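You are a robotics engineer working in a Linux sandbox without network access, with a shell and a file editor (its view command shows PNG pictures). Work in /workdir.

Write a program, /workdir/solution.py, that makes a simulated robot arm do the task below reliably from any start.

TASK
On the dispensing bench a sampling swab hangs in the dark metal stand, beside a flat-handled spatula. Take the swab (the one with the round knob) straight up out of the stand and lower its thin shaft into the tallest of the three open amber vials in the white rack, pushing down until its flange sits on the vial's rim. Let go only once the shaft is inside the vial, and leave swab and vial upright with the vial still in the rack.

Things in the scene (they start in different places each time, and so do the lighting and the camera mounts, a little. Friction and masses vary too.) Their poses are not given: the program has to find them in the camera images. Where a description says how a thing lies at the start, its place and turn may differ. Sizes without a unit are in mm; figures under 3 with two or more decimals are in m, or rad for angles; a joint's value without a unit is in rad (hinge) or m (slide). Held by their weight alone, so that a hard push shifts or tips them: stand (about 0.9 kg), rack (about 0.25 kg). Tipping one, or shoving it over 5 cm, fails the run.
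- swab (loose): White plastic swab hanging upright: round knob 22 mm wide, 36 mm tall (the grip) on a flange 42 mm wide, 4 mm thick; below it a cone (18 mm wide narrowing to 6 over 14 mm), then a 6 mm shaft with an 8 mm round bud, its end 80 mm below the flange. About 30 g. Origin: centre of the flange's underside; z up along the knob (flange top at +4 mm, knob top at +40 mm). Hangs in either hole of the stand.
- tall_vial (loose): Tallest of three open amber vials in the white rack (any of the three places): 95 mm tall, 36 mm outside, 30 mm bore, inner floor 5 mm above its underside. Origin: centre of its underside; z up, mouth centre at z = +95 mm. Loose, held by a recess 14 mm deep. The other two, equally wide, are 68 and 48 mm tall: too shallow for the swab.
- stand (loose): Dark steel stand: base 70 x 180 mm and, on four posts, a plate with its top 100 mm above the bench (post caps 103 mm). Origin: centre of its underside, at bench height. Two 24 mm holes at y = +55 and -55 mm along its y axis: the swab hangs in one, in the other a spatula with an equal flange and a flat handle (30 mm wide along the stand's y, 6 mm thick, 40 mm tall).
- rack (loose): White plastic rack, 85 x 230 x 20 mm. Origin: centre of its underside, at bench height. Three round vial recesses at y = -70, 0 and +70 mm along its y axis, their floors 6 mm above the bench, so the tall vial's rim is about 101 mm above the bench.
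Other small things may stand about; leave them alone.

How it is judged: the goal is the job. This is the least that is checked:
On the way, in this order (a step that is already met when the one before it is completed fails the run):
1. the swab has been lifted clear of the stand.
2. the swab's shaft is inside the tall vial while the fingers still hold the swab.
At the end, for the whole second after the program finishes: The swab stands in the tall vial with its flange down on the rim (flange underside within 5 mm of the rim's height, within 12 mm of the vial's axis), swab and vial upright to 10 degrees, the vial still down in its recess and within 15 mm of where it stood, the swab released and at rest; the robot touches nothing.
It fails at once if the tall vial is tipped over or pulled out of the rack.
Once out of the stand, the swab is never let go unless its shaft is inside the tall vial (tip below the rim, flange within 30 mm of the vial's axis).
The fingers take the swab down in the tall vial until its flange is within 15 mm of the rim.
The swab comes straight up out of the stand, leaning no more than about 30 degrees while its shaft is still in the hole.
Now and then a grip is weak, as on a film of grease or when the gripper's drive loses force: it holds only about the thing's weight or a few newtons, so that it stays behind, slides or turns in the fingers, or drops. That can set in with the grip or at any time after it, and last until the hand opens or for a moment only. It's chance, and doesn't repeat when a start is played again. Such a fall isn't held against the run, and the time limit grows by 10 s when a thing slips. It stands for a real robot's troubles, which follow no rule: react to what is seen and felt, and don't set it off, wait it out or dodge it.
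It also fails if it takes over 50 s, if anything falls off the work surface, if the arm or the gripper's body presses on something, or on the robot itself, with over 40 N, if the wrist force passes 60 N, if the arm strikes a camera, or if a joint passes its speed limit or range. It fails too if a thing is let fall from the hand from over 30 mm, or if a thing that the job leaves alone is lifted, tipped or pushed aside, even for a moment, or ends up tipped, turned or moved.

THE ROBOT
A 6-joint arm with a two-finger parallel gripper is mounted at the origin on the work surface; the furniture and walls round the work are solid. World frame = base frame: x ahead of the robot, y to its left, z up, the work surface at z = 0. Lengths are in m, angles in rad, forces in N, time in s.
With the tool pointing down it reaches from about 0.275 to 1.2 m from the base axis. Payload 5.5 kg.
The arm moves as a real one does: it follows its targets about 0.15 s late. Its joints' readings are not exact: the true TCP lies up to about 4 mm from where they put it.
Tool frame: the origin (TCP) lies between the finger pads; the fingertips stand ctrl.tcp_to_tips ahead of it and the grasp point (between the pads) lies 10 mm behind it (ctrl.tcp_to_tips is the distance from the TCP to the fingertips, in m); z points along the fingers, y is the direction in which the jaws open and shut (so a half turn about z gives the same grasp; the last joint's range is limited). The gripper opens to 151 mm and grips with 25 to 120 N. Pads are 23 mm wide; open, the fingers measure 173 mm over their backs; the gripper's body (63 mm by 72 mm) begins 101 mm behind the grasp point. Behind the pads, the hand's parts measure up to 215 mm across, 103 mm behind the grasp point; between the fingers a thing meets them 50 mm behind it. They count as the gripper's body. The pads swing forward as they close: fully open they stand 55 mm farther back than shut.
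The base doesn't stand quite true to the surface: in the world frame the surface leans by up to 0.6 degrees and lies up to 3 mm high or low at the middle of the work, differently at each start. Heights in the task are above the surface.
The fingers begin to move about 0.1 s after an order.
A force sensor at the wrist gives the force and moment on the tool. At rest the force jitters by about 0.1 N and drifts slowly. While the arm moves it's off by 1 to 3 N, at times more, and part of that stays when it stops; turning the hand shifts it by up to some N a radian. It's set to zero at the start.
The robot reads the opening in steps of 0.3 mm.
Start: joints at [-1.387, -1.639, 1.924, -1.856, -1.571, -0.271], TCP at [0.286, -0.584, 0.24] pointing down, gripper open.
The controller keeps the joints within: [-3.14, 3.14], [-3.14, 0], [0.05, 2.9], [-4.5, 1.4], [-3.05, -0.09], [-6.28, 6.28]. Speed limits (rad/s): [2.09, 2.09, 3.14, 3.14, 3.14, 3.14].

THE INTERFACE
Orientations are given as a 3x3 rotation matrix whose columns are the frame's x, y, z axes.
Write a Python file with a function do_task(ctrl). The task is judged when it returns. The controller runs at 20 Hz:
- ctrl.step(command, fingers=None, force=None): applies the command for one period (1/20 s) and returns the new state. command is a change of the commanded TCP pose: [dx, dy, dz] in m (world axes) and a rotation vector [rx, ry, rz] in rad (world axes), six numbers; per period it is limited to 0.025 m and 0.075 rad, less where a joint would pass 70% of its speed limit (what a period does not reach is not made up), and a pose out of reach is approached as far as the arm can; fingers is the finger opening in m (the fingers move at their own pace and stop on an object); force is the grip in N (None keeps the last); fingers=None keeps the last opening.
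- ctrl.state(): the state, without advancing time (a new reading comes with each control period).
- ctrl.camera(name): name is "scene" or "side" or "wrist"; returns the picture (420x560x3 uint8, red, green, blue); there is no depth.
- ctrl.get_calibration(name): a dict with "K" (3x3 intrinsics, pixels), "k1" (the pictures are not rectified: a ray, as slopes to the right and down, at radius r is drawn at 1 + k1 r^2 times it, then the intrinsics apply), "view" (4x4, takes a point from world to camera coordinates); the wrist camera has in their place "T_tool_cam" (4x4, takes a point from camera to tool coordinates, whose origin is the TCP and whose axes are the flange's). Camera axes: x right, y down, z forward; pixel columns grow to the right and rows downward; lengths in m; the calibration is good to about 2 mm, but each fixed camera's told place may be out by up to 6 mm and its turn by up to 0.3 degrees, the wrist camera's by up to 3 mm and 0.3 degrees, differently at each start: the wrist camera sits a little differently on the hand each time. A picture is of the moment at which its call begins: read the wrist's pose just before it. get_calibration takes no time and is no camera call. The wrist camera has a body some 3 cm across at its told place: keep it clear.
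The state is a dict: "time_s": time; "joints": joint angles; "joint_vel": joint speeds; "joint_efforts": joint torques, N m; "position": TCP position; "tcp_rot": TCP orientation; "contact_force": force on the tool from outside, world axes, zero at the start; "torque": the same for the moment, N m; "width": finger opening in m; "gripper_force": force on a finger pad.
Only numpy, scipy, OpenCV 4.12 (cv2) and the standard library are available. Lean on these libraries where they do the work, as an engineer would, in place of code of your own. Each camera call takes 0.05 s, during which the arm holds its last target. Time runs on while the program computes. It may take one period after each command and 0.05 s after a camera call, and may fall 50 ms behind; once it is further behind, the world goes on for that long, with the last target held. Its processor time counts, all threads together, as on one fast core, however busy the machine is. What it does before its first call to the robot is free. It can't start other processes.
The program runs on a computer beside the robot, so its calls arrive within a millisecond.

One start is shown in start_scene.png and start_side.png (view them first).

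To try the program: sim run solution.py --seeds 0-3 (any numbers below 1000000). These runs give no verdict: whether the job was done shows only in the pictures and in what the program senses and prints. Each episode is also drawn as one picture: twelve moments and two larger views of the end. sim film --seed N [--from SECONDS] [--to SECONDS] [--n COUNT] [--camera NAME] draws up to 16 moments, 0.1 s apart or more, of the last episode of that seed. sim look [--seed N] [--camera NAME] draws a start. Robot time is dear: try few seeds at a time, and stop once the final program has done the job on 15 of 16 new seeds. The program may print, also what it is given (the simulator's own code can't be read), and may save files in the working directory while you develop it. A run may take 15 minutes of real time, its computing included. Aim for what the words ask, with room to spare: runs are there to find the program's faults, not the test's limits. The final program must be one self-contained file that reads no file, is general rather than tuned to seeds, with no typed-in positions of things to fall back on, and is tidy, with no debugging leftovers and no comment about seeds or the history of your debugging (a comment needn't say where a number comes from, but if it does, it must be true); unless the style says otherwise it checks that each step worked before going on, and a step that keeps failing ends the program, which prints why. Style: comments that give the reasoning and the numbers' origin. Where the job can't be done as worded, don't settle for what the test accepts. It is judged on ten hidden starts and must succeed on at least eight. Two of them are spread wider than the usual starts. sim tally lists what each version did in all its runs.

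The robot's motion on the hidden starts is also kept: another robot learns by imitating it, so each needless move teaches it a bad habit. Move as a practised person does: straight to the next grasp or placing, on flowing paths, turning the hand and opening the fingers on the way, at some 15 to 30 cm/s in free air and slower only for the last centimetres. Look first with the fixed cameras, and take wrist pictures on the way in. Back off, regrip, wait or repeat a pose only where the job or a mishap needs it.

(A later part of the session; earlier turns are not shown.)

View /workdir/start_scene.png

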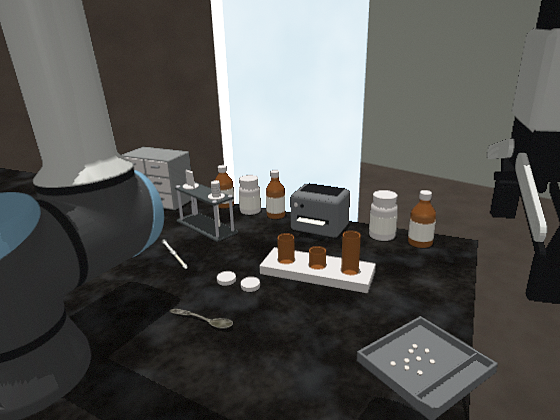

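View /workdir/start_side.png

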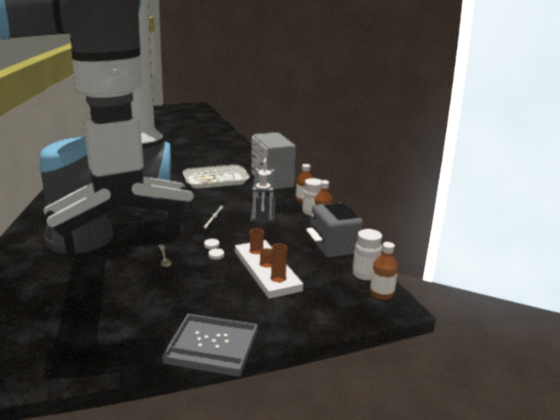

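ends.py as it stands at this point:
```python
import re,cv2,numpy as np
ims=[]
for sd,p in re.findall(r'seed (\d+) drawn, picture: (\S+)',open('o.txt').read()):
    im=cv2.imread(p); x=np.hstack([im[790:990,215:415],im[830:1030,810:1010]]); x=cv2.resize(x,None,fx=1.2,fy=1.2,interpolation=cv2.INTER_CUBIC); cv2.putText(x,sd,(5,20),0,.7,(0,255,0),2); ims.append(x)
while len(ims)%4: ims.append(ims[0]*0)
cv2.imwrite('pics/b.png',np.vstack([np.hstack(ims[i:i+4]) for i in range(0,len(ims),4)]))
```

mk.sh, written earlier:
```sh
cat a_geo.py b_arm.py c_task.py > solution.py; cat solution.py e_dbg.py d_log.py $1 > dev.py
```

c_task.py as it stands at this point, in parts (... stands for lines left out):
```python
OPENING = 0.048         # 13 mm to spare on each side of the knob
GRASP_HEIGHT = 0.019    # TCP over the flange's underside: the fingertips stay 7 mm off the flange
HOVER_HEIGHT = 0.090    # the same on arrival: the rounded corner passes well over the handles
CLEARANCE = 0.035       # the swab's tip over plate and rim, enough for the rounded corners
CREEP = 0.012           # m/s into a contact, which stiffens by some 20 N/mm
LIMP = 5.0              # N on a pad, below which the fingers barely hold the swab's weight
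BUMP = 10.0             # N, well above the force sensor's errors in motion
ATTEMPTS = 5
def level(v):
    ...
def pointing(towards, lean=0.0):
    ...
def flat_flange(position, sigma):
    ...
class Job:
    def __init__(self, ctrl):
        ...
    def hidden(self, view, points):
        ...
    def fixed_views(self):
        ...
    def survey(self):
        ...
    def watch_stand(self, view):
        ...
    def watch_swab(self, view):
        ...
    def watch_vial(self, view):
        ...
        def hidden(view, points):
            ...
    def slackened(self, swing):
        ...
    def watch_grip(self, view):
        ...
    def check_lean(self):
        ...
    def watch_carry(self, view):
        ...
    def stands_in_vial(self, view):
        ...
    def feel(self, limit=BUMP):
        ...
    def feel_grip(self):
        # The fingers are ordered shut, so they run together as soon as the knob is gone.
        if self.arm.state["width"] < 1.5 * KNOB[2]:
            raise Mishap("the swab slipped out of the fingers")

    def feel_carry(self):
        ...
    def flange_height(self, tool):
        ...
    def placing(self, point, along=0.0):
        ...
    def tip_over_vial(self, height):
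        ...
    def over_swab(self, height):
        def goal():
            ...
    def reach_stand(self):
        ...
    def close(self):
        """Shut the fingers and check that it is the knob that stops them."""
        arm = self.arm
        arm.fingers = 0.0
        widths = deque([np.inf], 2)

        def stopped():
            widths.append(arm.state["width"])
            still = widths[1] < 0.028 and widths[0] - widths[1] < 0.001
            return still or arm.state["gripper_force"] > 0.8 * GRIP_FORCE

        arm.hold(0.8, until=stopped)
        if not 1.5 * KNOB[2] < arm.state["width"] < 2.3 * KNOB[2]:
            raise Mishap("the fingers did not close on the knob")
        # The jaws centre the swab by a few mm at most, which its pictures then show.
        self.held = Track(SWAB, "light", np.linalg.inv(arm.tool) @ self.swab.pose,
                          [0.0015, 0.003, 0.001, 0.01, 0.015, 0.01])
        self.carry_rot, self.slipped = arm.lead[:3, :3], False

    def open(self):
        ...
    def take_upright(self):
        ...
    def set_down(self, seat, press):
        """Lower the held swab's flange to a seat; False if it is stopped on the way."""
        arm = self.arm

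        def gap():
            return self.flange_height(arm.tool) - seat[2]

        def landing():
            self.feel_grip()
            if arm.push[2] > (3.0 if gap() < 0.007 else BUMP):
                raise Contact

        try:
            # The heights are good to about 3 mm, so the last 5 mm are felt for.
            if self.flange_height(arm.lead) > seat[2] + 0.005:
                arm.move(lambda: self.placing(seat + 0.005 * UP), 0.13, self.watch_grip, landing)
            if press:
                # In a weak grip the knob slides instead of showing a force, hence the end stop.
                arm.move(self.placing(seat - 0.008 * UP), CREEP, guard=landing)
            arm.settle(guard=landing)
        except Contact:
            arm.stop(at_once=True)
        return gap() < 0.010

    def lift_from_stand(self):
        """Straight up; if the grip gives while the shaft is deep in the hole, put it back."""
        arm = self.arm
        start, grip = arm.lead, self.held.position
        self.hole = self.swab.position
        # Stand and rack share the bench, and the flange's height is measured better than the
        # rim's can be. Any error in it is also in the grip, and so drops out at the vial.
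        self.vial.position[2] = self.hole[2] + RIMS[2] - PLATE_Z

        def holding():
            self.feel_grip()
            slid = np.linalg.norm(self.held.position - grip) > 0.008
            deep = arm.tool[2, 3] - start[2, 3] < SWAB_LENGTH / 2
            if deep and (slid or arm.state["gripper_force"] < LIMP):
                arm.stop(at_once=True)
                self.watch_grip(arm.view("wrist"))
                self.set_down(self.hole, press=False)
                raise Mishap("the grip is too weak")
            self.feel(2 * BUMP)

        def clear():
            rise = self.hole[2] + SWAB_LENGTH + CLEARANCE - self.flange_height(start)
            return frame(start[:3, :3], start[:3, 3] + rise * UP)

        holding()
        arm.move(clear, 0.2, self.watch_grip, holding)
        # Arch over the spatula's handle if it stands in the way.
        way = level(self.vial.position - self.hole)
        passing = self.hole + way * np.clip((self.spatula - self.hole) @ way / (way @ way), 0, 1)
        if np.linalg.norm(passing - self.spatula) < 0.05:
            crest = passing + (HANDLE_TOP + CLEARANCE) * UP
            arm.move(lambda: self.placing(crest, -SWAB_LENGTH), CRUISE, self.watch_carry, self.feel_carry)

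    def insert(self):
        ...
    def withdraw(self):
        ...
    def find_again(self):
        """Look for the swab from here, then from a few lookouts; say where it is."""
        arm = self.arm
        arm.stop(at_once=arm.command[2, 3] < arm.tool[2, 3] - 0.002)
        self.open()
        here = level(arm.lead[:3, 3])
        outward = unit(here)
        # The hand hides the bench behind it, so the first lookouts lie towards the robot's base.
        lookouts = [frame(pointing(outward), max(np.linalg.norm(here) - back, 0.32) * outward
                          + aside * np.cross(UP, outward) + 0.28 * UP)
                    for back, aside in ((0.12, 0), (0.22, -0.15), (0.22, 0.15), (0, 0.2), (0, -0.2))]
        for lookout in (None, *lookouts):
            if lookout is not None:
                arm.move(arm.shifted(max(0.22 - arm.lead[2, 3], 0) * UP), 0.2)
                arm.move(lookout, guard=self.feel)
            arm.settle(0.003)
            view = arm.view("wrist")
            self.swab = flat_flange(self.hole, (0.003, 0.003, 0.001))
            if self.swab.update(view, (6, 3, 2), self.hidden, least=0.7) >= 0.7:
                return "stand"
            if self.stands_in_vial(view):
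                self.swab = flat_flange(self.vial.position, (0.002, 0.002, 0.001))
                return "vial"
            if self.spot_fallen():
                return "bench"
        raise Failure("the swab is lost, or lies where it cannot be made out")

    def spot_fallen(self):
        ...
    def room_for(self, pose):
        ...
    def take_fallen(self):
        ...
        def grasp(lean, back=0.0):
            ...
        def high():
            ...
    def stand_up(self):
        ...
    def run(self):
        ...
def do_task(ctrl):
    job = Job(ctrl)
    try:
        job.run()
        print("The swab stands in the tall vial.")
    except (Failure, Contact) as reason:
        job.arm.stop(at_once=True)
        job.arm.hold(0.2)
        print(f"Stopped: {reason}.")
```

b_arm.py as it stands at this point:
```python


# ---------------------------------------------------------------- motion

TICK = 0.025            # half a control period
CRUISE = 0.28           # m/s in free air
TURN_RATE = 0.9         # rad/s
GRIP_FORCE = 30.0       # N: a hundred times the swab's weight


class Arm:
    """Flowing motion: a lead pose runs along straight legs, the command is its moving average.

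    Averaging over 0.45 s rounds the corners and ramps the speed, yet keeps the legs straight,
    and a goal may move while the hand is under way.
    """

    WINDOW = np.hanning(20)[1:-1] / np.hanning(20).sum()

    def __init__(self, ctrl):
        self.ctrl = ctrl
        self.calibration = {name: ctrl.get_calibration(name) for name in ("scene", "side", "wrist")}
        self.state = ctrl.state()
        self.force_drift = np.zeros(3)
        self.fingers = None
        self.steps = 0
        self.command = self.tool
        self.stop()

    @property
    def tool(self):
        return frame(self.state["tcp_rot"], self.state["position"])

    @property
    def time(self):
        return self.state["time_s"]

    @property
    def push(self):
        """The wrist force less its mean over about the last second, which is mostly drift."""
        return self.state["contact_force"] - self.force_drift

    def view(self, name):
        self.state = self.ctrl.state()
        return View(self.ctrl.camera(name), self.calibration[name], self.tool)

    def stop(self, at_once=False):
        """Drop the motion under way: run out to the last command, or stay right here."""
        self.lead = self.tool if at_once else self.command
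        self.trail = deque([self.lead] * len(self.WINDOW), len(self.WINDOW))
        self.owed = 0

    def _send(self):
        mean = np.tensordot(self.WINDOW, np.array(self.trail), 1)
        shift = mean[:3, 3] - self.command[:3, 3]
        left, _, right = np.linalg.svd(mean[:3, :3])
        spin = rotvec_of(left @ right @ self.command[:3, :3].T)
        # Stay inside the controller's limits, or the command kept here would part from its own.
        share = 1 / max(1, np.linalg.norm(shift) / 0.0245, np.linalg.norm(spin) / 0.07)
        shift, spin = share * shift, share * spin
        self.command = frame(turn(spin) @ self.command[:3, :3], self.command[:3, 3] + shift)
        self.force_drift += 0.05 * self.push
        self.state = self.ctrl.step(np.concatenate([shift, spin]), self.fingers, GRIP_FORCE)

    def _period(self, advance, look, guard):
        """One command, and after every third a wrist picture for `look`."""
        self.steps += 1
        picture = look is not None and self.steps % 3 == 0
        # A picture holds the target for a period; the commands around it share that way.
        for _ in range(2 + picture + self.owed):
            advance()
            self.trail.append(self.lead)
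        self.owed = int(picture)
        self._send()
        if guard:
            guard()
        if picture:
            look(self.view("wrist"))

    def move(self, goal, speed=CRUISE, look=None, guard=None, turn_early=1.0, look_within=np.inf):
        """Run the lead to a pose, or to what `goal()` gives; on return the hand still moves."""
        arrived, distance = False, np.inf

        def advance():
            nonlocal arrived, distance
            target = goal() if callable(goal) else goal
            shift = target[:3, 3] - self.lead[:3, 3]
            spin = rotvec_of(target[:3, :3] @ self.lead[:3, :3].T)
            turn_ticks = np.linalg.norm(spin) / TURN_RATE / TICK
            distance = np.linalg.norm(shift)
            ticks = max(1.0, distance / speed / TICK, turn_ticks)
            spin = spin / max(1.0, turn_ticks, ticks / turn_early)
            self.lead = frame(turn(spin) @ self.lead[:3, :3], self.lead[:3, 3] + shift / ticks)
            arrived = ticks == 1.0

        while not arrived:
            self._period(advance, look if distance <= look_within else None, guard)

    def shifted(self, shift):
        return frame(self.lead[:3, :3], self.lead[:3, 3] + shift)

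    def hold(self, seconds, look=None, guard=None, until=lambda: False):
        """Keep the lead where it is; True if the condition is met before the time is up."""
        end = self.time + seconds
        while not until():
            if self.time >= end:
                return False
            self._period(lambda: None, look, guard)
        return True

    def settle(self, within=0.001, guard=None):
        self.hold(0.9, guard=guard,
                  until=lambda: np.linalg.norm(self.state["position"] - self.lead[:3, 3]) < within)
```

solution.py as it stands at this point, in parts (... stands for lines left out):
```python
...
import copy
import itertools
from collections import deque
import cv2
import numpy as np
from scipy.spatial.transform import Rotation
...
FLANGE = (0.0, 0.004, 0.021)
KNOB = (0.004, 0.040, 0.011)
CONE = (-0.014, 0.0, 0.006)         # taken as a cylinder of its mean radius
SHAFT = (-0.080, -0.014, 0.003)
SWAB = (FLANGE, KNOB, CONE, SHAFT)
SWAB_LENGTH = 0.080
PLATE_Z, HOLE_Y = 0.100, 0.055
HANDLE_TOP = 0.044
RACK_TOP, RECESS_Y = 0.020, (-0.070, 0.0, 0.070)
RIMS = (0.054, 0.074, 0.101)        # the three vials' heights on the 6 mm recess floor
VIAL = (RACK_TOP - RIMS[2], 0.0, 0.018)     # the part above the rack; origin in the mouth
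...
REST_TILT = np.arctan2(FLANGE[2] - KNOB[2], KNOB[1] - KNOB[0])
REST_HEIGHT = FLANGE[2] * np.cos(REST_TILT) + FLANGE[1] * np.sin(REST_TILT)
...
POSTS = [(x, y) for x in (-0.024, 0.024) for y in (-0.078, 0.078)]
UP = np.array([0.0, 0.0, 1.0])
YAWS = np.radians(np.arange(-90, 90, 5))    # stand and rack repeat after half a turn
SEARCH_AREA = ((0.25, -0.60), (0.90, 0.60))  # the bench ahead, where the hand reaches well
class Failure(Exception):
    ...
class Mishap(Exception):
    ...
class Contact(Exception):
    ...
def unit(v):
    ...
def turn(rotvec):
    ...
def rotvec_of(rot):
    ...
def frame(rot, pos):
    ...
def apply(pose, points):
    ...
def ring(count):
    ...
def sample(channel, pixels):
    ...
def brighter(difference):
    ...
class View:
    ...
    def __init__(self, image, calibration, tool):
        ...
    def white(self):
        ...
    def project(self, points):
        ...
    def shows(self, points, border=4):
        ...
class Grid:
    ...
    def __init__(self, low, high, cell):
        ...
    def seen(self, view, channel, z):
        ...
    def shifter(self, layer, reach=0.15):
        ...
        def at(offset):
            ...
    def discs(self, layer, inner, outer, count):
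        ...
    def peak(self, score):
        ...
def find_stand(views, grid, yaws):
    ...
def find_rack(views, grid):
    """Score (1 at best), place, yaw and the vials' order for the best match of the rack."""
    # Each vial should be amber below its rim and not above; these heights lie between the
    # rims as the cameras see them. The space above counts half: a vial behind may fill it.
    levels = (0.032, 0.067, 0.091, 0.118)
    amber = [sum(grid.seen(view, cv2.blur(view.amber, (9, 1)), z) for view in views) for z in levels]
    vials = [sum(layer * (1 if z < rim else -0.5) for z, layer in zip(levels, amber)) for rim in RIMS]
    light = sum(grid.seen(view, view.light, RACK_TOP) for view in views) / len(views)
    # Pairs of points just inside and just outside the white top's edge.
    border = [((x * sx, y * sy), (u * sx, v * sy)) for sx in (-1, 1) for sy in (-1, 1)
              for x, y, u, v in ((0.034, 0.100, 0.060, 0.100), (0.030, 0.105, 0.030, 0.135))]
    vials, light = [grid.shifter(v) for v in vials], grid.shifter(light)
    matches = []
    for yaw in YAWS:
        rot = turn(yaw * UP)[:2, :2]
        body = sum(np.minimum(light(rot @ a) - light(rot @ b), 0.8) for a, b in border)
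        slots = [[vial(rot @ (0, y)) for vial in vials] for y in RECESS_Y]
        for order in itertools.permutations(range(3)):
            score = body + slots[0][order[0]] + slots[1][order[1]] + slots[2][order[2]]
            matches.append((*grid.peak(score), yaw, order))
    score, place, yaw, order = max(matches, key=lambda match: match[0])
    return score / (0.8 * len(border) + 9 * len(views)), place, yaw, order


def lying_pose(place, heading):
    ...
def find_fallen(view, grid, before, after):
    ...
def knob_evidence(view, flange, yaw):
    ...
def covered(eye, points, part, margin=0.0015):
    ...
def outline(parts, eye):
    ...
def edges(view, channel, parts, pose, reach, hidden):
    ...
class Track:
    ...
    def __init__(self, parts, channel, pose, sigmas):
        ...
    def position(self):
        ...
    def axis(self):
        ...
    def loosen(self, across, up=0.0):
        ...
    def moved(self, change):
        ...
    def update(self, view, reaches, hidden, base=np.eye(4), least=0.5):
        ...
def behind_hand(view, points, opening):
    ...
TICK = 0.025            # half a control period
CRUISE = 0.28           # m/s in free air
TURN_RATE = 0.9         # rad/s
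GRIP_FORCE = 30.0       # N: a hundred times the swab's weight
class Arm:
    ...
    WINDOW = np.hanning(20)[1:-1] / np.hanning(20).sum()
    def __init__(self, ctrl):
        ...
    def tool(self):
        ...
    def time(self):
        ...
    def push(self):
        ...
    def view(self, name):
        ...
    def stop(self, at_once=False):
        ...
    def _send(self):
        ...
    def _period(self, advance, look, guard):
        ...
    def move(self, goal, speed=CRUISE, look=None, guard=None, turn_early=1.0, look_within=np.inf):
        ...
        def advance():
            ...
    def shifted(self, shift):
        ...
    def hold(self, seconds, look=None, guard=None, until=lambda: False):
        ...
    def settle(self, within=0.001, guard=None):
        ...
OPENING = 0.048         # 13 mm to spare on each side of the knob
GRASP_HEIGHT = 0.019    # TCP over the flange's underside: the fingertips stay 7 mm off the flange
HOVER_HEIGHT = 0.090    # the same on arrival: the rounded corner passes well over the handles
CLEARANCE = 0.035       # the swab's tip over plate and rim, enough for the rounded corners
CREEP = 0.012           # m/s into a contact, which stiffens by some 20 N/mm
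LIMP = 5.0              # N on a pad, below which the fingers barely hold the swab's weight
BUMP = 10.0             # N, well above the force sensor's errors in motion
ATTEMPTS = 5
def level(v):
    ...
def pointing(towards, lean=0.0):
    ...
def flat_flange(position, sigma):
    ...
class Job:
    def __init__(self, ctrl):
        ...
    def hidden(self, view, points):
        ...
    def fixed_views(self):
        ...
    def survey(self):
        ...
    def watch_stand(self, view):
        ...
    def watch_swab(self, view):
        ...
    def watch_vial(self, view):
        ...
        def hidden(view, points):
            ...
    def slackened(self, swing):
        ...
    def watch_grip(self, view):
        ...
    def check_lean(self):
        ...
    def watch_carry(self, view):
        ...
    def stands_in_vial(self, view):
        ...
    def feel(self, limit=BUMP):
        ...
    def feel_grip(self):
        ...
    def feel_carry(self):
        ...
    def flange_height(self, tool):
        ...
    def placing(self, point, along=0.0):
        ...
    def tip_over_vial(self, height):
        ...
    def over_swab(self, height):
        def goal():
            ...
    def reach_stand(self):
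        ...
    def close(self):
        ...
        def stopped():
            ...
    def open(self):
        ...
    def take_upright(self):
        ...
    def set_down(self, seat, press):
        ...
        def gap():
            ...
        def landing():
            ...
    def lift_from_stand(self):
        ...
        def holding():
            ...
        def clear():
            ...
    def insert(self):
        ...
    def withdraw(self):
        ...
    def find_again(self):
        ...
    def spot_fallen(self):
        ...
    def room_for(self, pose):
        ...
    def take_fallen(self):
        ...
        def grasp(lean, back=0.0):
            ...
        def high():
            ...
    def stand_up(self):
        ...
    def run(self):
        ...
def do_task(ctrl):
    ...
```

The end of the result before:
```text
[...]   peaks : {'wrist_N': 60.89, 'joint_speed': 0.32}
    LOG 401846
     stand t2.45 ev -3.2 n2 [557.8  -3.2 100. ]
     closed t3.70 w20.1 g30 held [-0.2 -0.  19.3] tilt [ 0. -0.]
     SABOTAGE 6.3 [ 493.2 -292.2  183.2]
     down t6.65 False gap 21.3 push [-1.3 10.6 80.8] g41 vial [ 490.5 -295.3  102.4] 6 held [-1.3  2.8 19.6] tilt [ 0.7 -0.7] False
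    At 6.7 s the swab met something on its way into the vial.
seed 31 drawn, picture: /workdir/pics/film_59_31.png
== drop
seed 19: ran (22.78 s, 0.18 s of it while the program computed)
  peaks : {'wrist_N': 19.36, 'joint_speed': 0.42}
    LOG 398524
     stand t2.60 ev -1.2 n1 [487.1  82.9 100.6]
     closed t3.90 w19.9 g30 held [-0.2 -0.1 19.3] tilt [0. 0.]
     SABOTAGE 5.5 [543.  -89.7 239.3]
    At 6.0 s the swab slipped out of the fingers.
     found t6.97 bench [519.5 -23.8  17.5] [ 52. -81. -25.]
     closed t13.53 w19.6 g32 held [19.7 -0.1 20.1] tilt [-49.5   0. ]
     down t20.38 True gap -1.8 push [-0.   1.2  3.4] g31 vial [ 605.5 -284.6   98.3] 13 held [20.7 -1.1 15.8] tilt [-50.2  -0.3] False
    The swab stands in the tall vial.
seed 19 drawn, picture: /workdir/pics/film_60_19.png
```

```bash
cd /workdir; sim film --seed 19 --from 7 --to 22 --n 16 --camera scene
```

View /workdir/pics/film_60_19.png

```text
picture: /workdir/pics/part_0_19.png
```

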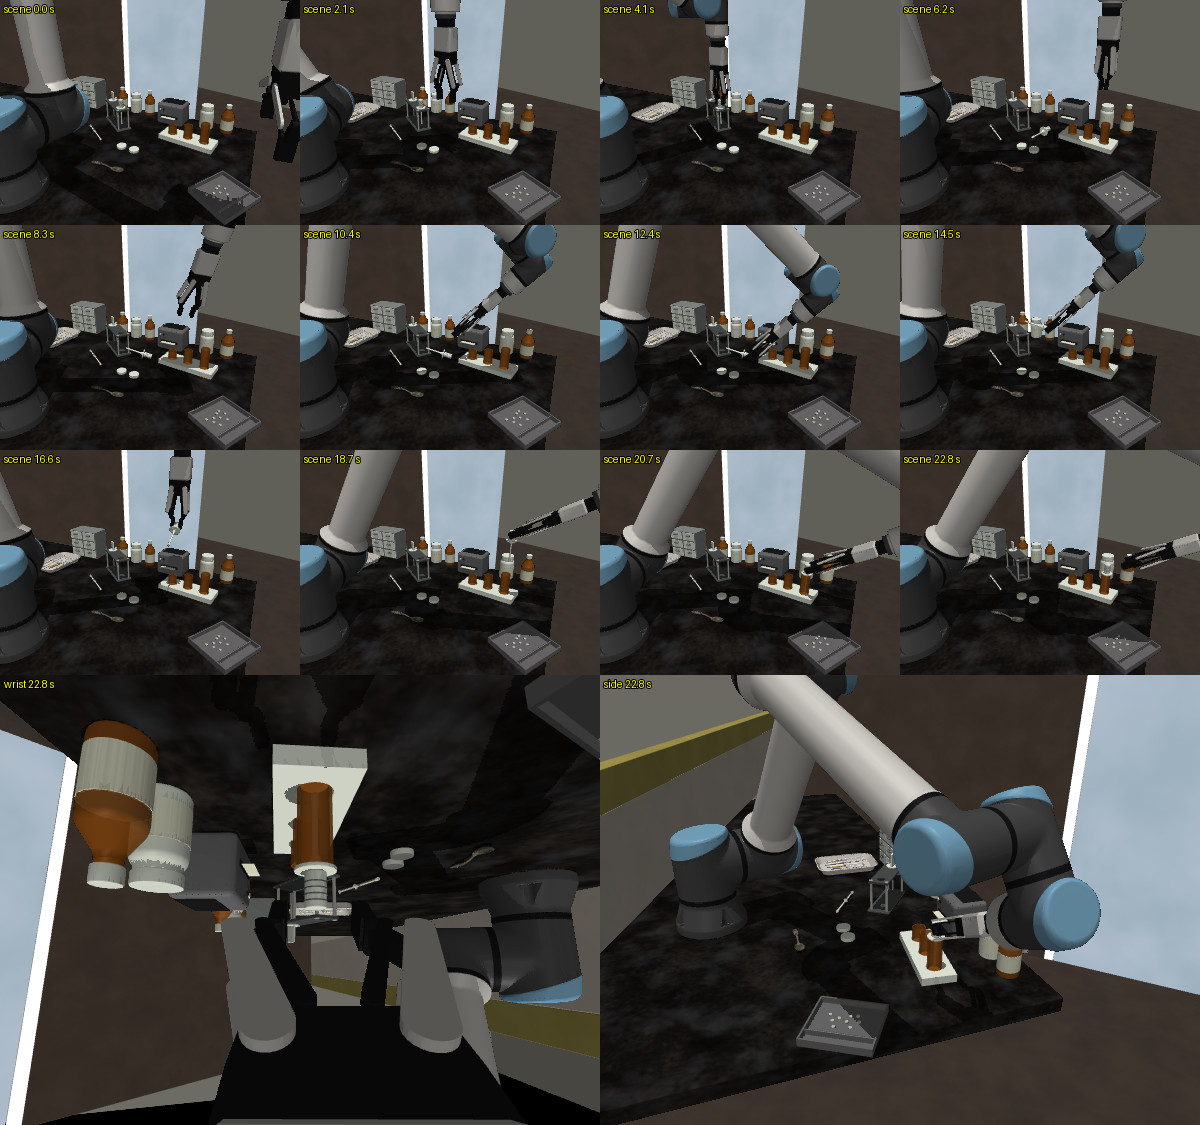

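```bash
cd /workdir; python3 - <<'E'
s=open('c_task.py').read()
a=s.index("        try:\n            # The heights are good"); b=s.index("    def lift_from_stand")
s=s[:a]+'''        def lower(height, speed, look):
            if self.flange_height(arm.lead) > seat[2] + height():
                arm.move(lambda: self.placing(seat + height() * UP), speed, look, landing)

        def earliest():
            """A swab that slid unseen to the fingertips would land this much too soon."""
            return max(-apply(self.held.pose, KNOB[1] * UP)[2], 0) + arm.ctrl.tcp_to_tips

        try:
            lower(earliest, 0.13, self.watch_grip)
            # The heights are good to about 3 mm; from there on the seat is felt for.
            lower(lambda: 0.004, 2.5 * CREEP, self.watch_grip)
            if press:
                # In a weak grip the knob slides instead of showing a force, hence the end stop.
                arm.move(self.placing(seat - 0.008 * UP), CREEP, guard=landing)
            arm.settle(guard=landing)
        except Contact:
            arm.stop(at_once=True)
        return gap() < earliest() + 0.003

'''+s[b:]
s=s.replace("(3.0 if gap() < 0.007 else BUMP)","(3.5 if gap() < earliest() else BUMP)")
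open('c_task.py','w').write(s)
E
sh mk.sh; cat > t7.py <<'E'
from solution import *
import pickle,types,glob
A=[];Sx=[];Rk=[]
for f in sorted(glob.glob('logs/*.pkl')):
    L=pickle.load(open(f,'rb')); cl=[s for s,c,fi in L['states'] if fi==0.0]
    vs=[View(im,L['cal'][n],None) for n,s,im in L['shots'][:2]]
    J=Job.__new__(Job); J.arm=types.SimpleNamespace(state=None); J.flanges=None;J.evidence=0;J.swab=None
    sc,J.stand,J.stand_yaw=find_stand(vs,Grid(*SEARCH_AREA,.004),YAWS); r=find_rack(vs,Grid(*SEARCH_AREA,.006)); e=[]
    for n,s,im in L['shots'][2:]:
        if s['time_s']<cl[0]['time_s']:
            J.arm.state=s; e0=J.evidence; J.watch_stand(View(im,L['cal'][n],frame(s['tcp_rot'],s['position'])))
            if J.evidence!=e0: e.append(J.evidence-e0)
    e=np.array(e)*np.sign(J.evidence); print(f,round(sc,2),round(r[0],2),e.round(1))
E
python3 t7.py
```

```text
logs/386202.pkl 0.65 0.92 [0.7 1.1 1.1 1. ]
logs/387750.pkl 0.62 0.95 [1.4 1.  1.1]
logs/392617.pkl 0.59 0.97 [1.  1.2 1.1 1. ]
logs/394738.pkl 0.62 0.95 [0.4 1.3 1.2 0.8 0.1]
logs/394795.pkl 0.68 0.97 [1.1 0.9 0.9 1. ]
logs/395479.pkl 0.7 0.98 [0.5 0.9 1.  0.8 0.9]
logs/395990.pkl 0.63 0.87 [0.5 1.1 0.9 1.1 0.9 1.4]
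logs/397528.pkl 0.56 0.91 [0.7 1.  1. ]
logs/397901.pkl 0.55 0.89 [0.5 1.3 0.9 1.2 1.1]
logs/398471.pkl 0.6 0.96 [0.9 0.9 0.6 0.6 1.1]
logs/398524.pkl 0.79 0.97 [1.2 1.1 1. ]
logs/399247.pkl 0.66 0.94 [1.6 1.3 1.1]
logs/401277.pkl 0.54 0.9 [0.9 1.  1.  0.9 1.1 0.9]
logs/401417.pkl 0.66 0.78 [0.5 1.3 1.  1.2 0.7]
logs/401500.pkl 0.62 0.91 [1.7 1.4 1.2]
logs/401605.pkl 0.69 0.92 [1.6 1.6 1.3]
logs/401753.pkl 0.56 0.85 [0.9 0.8 0.5 0.6 0.8 0.9]
logs/401834.pkl 0.58 1.0 [1.6 1.3 1.1]
logs/401846.pkl 0.64 0.91 [1.6 1.6 1.2]
logs/401891.pkl 0.65 0.95 [1.  1.3 1.1]
logs/403672.pkl 0.66 0.93 [1.  0.8 0.8 0.8 1.3]
logs/404328.pkl 0.56 0.9 [1.7 1.5 1.1]
logs/404612.pkl 0.69 0.9 [1.  1.4 0.8 0.8 0.9 1.2]
logs/404733.pkl 0.67 0.98 [1.2 1.4 1.2]
logs/405093.pkl 0.72 0.93 [0.5 1.2 1.  0.8]
logs/405450.pkl 0.7 0.97 [1.6 1.1 1.  1.2]
logs/406294.pkl 0.62 0.96 [1.2 0.9 0.7 1. ]
logs/406645.pkl 0.68 0.82 [0.7 1.3 1.1 0.8 1.4]
logs/407313.pkl 0.52 0.95 [0.9 1.  0.7]
logs/413915.pkl 0.74 0.87 [1.4 1.4 1.2]
```

```bash
cd /workdir; cat > t.sh <<'E'
echo "== $1"; (cat sab.py; echo "$2") > s2.py; sh mk.sh s2.py; sim run dev.py --seeds $3 | tee o.txt | grep -v -e printed -e ' run$' -e ' stand t'| sed 's/(forces.*limit)//'
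E
sh t.sh vial-moment "DUR=4;WIDE=.024;COND=lambda d,s:np.hypot(*d[:2])>.1 and d[2]<.07" 31
sh t.sh vial-drop "DUR=5;WIDE=.026;COND=lambda d,s:np.hypot(*d[:2])>.1 and d[2]<.085" 32
sh t.sh slide "DUR=1;WIDE=.0225;COND=lambda d,s:np.hypot(*d[:2])>.06" 33
sh t.sh hidden "DUR=0
_fs=find_stand;_c=[0]
def find_stand(v,g,y):
    _c[0]+=1;r=_fs(v,g,y)
    if _c[0]==2: print('second look',r)
    return (0.3,np.array([.7,.3,0]),0.) if _c[0]==1 else r" 34
cat > t8.py <<'E'
import pickle,glob,re
src=open('solution.py').read().replace("    score, place, yaw, order = max(matches, key=lambda match: match[0])\n","    score, place, yaw, order = max(matches, key=lambda match: match[0])\n    T=lambda m:m[1]+turn(m[2]*UP)@[0,RECESS_Y[m[3].index(2)],0]\n    b=T((0,place,yaw,order)); print(round(score-max(m[0] for m in matches if np.linalg.norm(T(m)-b)>.03),1),end=' ')\n")
exec(src)
for f in sorted(glob.glob('logs/*.pkl')):
    L=pickle.load(open(f,'rb')); find_rack([View(im,L['cal'][n],None) for n,s,im in L['shots'][:2]],Grid(*SEARCH_AREA,.006))
E
python3 t8.py
```

```text
== vial-moment
seed 31: ran (10.8 s)
  peaks : {'wrist_N': 47.12, 'joint_speed': 0.32}
    LOG 401846
     closed t3.70 w20.1 g30 held [-0.2 -0.  19.3] tilt [ 0. -0.]
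     SABOTAGE 6.3 [ 493.  -292.3  183.2]
    At 6.8 s the swab slipped out of the fingers.
     found t7.10 vial [ 490.5 -295.3  102.4] [  0.   0. 100.]
     closed t8.10 w20.1 g30 held [-0.2 -0.1 19.2] tilt [0. 0.]
     down t8.40 True gap -0.0 push [-0.4  0.4  5.3] g31 vial [ 490.5 -295.3  102.4] 6 held [-0.2 -0.1 19.2] tilt [0. 0.] False
    The swab stands in the tall vial.
seed 31 drawn, picture: /workdir/pics/film_61_31.png
== vial-drop
seed 32: ran (11.7 s)
  peaks : {'wrist_N': 18.8, 'joint_speed': 0.34}
    LOG 416179
     closed t3.95 w20.1 g30 held [-0.2  0.  19.3] tilt [0. 0.]
     SABOTAGE 6.45 [ 479.9 -161.5  204.4]
    At 7.0 s the swab slipped out of the fingers.
     found t7.35 vial [ 478.7 -160.   102.4] [  0.   0. 100.]
     closed t8.40 w20.1 g30 held [-0.2 -0.1 19.2] tilt [0. 0.]
     down t9.35 True gap -7.1 push [-0.  -0.1 -0.6] g1 vial [ 478.7 -160.   102.4] 4 held [-0.2 -0.1 19.2] tilt [0. 0.] False
    The swab stands in the tall vial.
seed 32 drawn, picture: /workdir/pics/film_62_32.png
== slide
seed 33: ran (12.55 s)
  peaks : {'wrist_N': 15.39, 'joint_speed': 0.38}
    LOG 396335
     closed t4.65 w20.1 g30 held [-0.2  0.  19.3] tilt [0. 0.]
     SABOTAGE 5.9 [517.4 217.4 258.8]
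     lean t7.65 held [-1.2 -0.2 24.1] tilt [-0.5  0.2]
     down t10.15 True gap -0.2 push [-0.7  0.9 11.1] g33 vial [ 522.3 -206.3   99.6] 7 held [-1.2 -0.2 24.1] tilt [-0.5  0.2] False
    The swab stands in the tall vial.
seed 33 drawn, picture: /workdir/pics/film_63_33.png
== hidden
seed 34: ran (11.0 s)
  peaks : {'wrist_N': 16.93, 'joint_speed': 0.31}
    LOG 409408
    second look (0.6522738337516785, array([0.5, 0.1, 0. ]), np.float64(0.17453292519943295))
     closed t4.45 w20.1 g30 held [-0.2 -0.  19.3] tilt [ 0.  -0.1]
     down t8.60 True gap -1.7 push [-1.5  1.2 11.8] g31 vial [489.7 -92.3  99.3] 6 held [-0.8 -0.9 19.8] tilt [ 0.4 -0. ] False
    The swab stands in the tall vial.
seed 34 drawn, picture: /workdir/pics/film_64_34.png
4.5 5.6 4.8 5.3 5.1 4.9 4.5 5.3 5.5 3.5 6.0 4.8 5.4 4.0 2.2 3.0 3.0 3.7 6.0 3.0 4.9 5.7 3.0 3.6 5.3 4.3 5.4 5.3 3.4 6.0 5.7 5.3 4.1
```

```bash
cd /workdir; python3 - <<'E'
import pickle,numpy as np
for f,a,b in (('401846',6.25,7.1),('416179',6.45,7.2),('416179',8.3,8.8)):
    L=pickle.load(open(f'logs/{f}.pkl','rb')); print(f)
    for s,c,fi in L['states']:
        if a<s['time_s']<b: print('  %.2f z%.1f w%.1f g%.1f'%(s['time_s'],s['position'][2]*1000,s['width']*1000,s['gripper_force']),s['contact_force'].round(1),(c[:3]*1e3).round(1),fi)
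E
```

```text
401846
  6.30 z183.2 w20.1 g29.8 [-1.  -0.2 -1.9] [-0.2 -0.2 -9.1] 0.0
  6.35 z178.6 w20.1 g29.8 [-0.6  0.2  0.5] [-0.2 -0.1 -5.9] 0.024
  6.40 z173.0 w20.1 g29.8 [-0.6  0.7  0.1] [-0.2 -0.1 -7.3] 0.024
  6.50 z161.3 w24.0 g0.0 [-1.1  0.5 -2.1] [-0.1 -0.1 -5. ] 0.024
  6.55 z157.0 w24.0 g0.0 [-1.2  0.8 -0.3] [-0.  -0.  -2.3] 0.024
  6.60 z153.2 w24.0 g0.0 [-1.3  0.2 -0.3] [-0.  -0.  -2.5] 0.0
  6.70 z147.5 w17.7 g0.0 [-1.2  0.3 -0.8] [ 0.  -0.  -2.3] 0.0
  6.75 z146.4 w9.9 g18.1 [ 1.2  7.5 36.7] [ 0.  -0.  -1.5] 0.0
  6.80 z146.8 w1.9 g27.8 [ 0.6  7.  54.9] [ 0.5 -0.3  5.4] 0.048
  6.85 z147.3 w0.3 g20.0 [-0.3  4.7 40. ] [0. 0. 0.] 0.048
  6.90 z147.4 w6.6 g8.1 [-1.3  1.5 16.5] [0. 0. 0.] 0.048
  6.95 z147.0 w14.6 g0.8 [-2.  -0.3  1.8] [0. 0. 0.] 0.048
  7.00 z146.5 w22.6 g0.0 [-1.3  0.6 -0.2] [0. 0. 0.] 0.048
  7.05 z146.4 w30.6 g0.0 [-1.   0.5 -0.1] [0. 0. 0.] 0.048
416179
  6.50 z199.5 w20.1 g29.8 [0.7 0.3 0.3] [ 0.1  0.1 -7.8] 0.026
  6.60 z188.9 w25.4 g0.0 [ 0.4  0.3 -0.3] [-0.   0.  -8.8] 0.026
  6.65 z184.2 w25.9 g0.0 [0.6 0.3 1.5] [-0.  -0.  -6.1] 0.026
  6.70 z178.7 w25.9 g0.0 [0.2 0.4 0.9] [-0.  -0.  -8.3] 0.026
  6.80 z166.3 w25.9 g0.0 [ 0.9  0.4 -1.7] [-0.  -0.  -6.2] 0.026
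  6.85 z161.7 w25.9 g0.0 [0.6 0.5 0.4] [-0.  -0.  -2.9] 0.0
  6.90 z157.3 w25.9 g0.0 [0.7 0.5 0.1] [-0. -0. -3.] 0.0
  7.00 z150.4 w11.6 g0.0 [ 0.5  0.3 -0.9] [-0.  -0.  -2.3] 0.0
  7.05 z148.3 w3.9 g21.5 [-1.7  4.5 34.5] [-0.1  0.1  5.6] 0.048
  7.10 z148.8 w0.3 g6.2 [ 1.4  1.6 12.9] [0. 0. 0.] 0.048
  7.15 z149.1 w6.6 g0.0 [ 0.4  0.2 -0.6] [0. 0. 0.] 0.048
416179
  8.35 z121.4 w25.7 g0.0 [0.5 0.1 0.2] [0. 0. 0.] 0.0
  8.40 z121.6 w20.1 g30.0 [ 2.4 -0.9  3.3] [0. 0. 0.] 0.0
  8.45 z121.7 w20.1 g30.2 [0.8 0.1 3.7] [ 0. -0. -0.] 0.0
  8.50 z121.7 w20.1 g30.2 [0.9 0.2 3.4] [ 0. -0. -0.] 0.0
  8.55 z121.7 w20.1 g30.2 [ 0.8 -0.1  3.8] [ 0.  -0.  -0.1] 0.0
  8.60 z121.6 w20.1 g30.3 [0.9 0.  3.4] [ 0.  -0.  -0.2] 0.0
  8.65 z121.5 w21.3 g10.0 [ 0.8 -0.  -0.2] [ 0.  -0.  -0.3] 0.0
  8.70 z121.2 w21.8 g1.5 [ 0.8 -0.1  0.3] [ 0.  -0.  -0.4] 0.0
  8.75 z120.9 w21.8 g1.1 [0.8 0.  0.3] [ 0.  -0.  -0.5] 0.0
```

```bash
cd /workdir; python3 - <<'E'
s=open('b_arm.py').read()
s=s.replace('''    def stop(self, at_once=False):
        """Drop the motion under way: run out to the last command, or stay right here."""
        self.lead = self.tool if at_once else self.command
''','''    def stop(self, at=None):
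        """Drop the motion under way and make for this pose, or run out to the last command."""
        self.lead = self.command if at is None else at
''')
open('b_arm.py','w').write(s)
s=open('c_task.py').read()
s=s.replace('''        arm.stop(at_once=arm.command[2, 3] < arm.tool[2, 3] - 0.002)
''','''        # On the way down, recoil: the shut fingers would land on top of the knob.
        sinking = arm.command[2, 3] < arm.tool[2, 3] - 0.002
        arm.stop(frame(np.eye(3), 0.004 * UP) @ arm.tool if sinking else None)
''').replace("job.arm.stop(at_once=True)","job.arm.stop(job.arm.tool)").replace("arm.stop(at_once=True)","arm.stop(arm.tool)")
s=s.replace('''        if self.arm.state["width"] < 1.5 * KNOB[2]:
            raise Mishap("the swab slipped''','''        # Squeezed, the knob reads 20 mm; without a squeeze it would read its full 22 mm.
        state = self.arm.state
        if state["width"] < (0.020 if state["gripper_force"] < 1 else 0.017):
            raise Mishap("the swab slipped''')
s=s.replace("if not 1.5 * KNOB[2] < arm.state[\"width\"] < 2.3 * KNOB[2]:","if not 0.017 < arm.state[\"width\"] < 0.025:")
open('c_task.py','w').write(s)
E
sh t.sh vial-moment "DUR=4;WIDE=.024;COND=lambda d,s:np.hypot(*d[:2])>.1 and d[2]<.07" 31
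sh t.sh drop "DUR=5;WIDE=.025;COND=lambda d,s:np.hypot(*d[:2])>.075" 35-40; python3 ends.py
```

```text
== vial-moment
seed 31: ran (12.05 s)
  peaks : {'wrist_N': 25.33, 'joint_speed': 0.32}
    LOG 401846
     closed t3.70 w20.1 g30 held [-0.2 -0.  19.3] tilt [ 0. -0.]
     down t3.95 True gap 0.3 push [-0.6  0.1 -2. ] g4 vial [ 483.9 -285.7  101.4] 0 held [-1.1  2.7 19.3] tilt [ 0.3 -0.3] False
    At 4.0 s the grip is too weak.
     found t4.20 stand [555.9  -5.7 100.5] [ -0.  -0. 100.]
     closed t5.05 w20.1 g30 held [-0.4  0.1 19.4] tilt [ 0. -0.]
     SABOTAGE 7.5 [ 492.1 -292.   190.9]
    At 8.0 s the swab slipped out of the fingers.
     found t8.30 vial [ 490.7 -295.5  102.1] [  0.   0. 100.]
     closed t9.40 w20.1 g30 held [-0.2 -0.1 19.2] tilt [0. 0.]
     down t9.65 True gap 0.0 push [-0.4  0.4  4.5] g31 vial [ 490.7 -295.5  102.1] 7 held [-0.2 -0.1 19.2] tilt [0. 0.] False
    The swab stands in the tall vial.
seed 31 drawn, picture: /workdir/pics/film_65_31.png
== drop
seed 35: ran (19.24 s, 0.19 s of it while the program computed)
  peaks : {'wrist_N': 5.56, 'joint_speed': 0.36}
    LOG 399819
     closed t3.75 w20.1 g30 held [-0.2 -0.1 19.2] tilt [0. 0.]
     SABOTAGE 5.0 [499.5 -60.6 235. ]
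    At 5.5 s the swab slipped out of the fingers.
     found t7.59 bench [ 608.  -228.7   24.5] [-95. -11. -31.]
     closed t12.09 w19.6 g31 held [24.2 -0.   2.6] tilt [-57.3  -0. ]
    Stopped: the wrist camera cannot make out the tall vial.
seed 36: stopped at 26.20 s: the program stopped with an error, or used up its computing time (26.2 s, 0.4 s of it while the program computed)
  peaks : {'wrist_N': 14.63, 'joint_speed': 0.39}
    Traceback (most recent call last):
      File "/workdir/dev.py", line 1046, in do_task
        finally: _pk.dump(s.log,open('logs/'+name+'.pkl','wb'))
                 ~~~~~~~~^^^^^^^^^^^^^^^^^^^^^^^^^^^^^^^^^^^^^^
    OSError: [Errno 27] File too large
    LOG 401159
     closed t3.65 w20.1 g30 held [-0.2 -0.1 19.3] tilt [ 0. -0.]
     SABOTAGE 4.95 [475.7 -56.6 235.6]
    At 5.5 s the swab slipped out of the fingers.
     found t6.62 bench [ 649.3 -154.9   19. ] [-15. -95. -28.]
     closed t12.10 w18.8 g32 held [19.8 -0.  14.2] tilt [-50.3   0. ]
    At 12.5 s the swab slipped out of the fingers.
     found t13.22 bench [ 648.  -149.7   19.3] [-12. -95. -28.]
     closed t17.90 w19.6 g31 held [19.9 -0.  14. ] tilt [-50.4   0. ]
     down t25.10 True gap -3.1 push [-1.1  0.4  7.5] g31 vial [ 505.3 -200.5  101.7] 9 held [19.9  0.8 14.6] tilt [-49.8   0.5] False
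    The swab stands in the tall vial.
seed 37: ran (21.38 s, 0.23 s of it while the program computed)
  peaks : {'wrist_N': 21.53, 'joint_speed': 0.51}
    LOG 397953
     closed t4.70 w20.1 g30 held [-0.2  0.  19.3] tilt [ 0.  -0.1]
     SABOTAGE 5.95 [489.8 243.  258.6]
    At 6.5 s the swab slipped out of the fingers.
     found t7.45 bench [523.6  35.5  17.3] [-13.  95. -28.]
     closed t13.68 w19.6 g31 held [22.7  0.1 13.2] tilt [-55.5   0. ]
     down t18.98 True gap -1.5 push [ 0.1  0.4 10.3] g31 vial [ 541.  -101.8   98.8] 9 held [24.2 -0.1  9.3] tilt [-55.6  -0.5] False
    The swab stands in the tall vial.
seed 38: ran (8.2 s, 0.3 s of it while the program computed)
  peaks : {'wrist_N': 5.99, 'joint_speed': 0.32}
    LOG 391390
     closed t3.65 w20.1 g30 held [-0.2 -0.1 19.3] tilt [ 0. -0.]
     SABOTAGE 4.95 [ 553.7 -101.7  236.1]
    At 5.5 s the swab slipped out of the fingers.
     found t6.67 bench [571.1 -96.9  19.2] [-56.  77. -30.]
    Stopped: the fallen swab lies where the hand has no room.
seed 39: ran (9.3 s, 0.2 s of it while the program computed)
  peaks : {'wrist_N': 5.93, 'joint_speed': 0.35}
    LOG 395872
     closed t3.80 w20.1 g30 held [-0.2 -0.1 19.3] tilt [0. 0.]
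     SABOTAGE 5.1 [513.6 -38.7 235.8]
    At 5.7 s the swab slipped out of the fingers.
     found t7.80 bench [514.9  -7.   19.6] [  8.  96. -27.]
    Stopped: the fallen swab lies where the hand has no room.
seed 40: ran (23.07 s, 0.07 s of it while the program computed)
  peaks : {'wrist_N': 15.68, 'joint_speed': 0.44}
    LOG 392801
     closed t4.35 w20.1 g30 held [-0.3 -0.1 19.3] tilt [-0.  0.]
     SABOTAGE 5.6 [555.  121.7 262.5]
    At 6.2 s the swab slipped out of the fingers.
     found t8.00 bench [454.  -68.1  20.4] [ 93.  24. -29.]
     closed t15.03 w19.3 g31 held [19.6  0.  14.5] tilt [-49.8  -0. ]
     down t20.68 True gap -2.8 push [ 0.4 -0.6  8.4] g31 vial [ 470.3 -308.7  103.1] 9 held [21.1 -1.7 18.2] tilt [-49.9  -1.2] False
    The swab stands in the tall vial.
seed 35 drawn, picture: /workdir/pics/film_71_35.png
seed 36 drawn, picture: /workdir/pics/film_71_36.png
seed 37 drawn, picture: /workdir/pics/film_71_37.png
seed 38 drawn, picture: /workdir/pics/film_71_38.png
seed 39 drawn, picture: /workdir/pics/film_71_39.png
seed 40 drawn, picture: /workdir/pics/film_71_40.png
```

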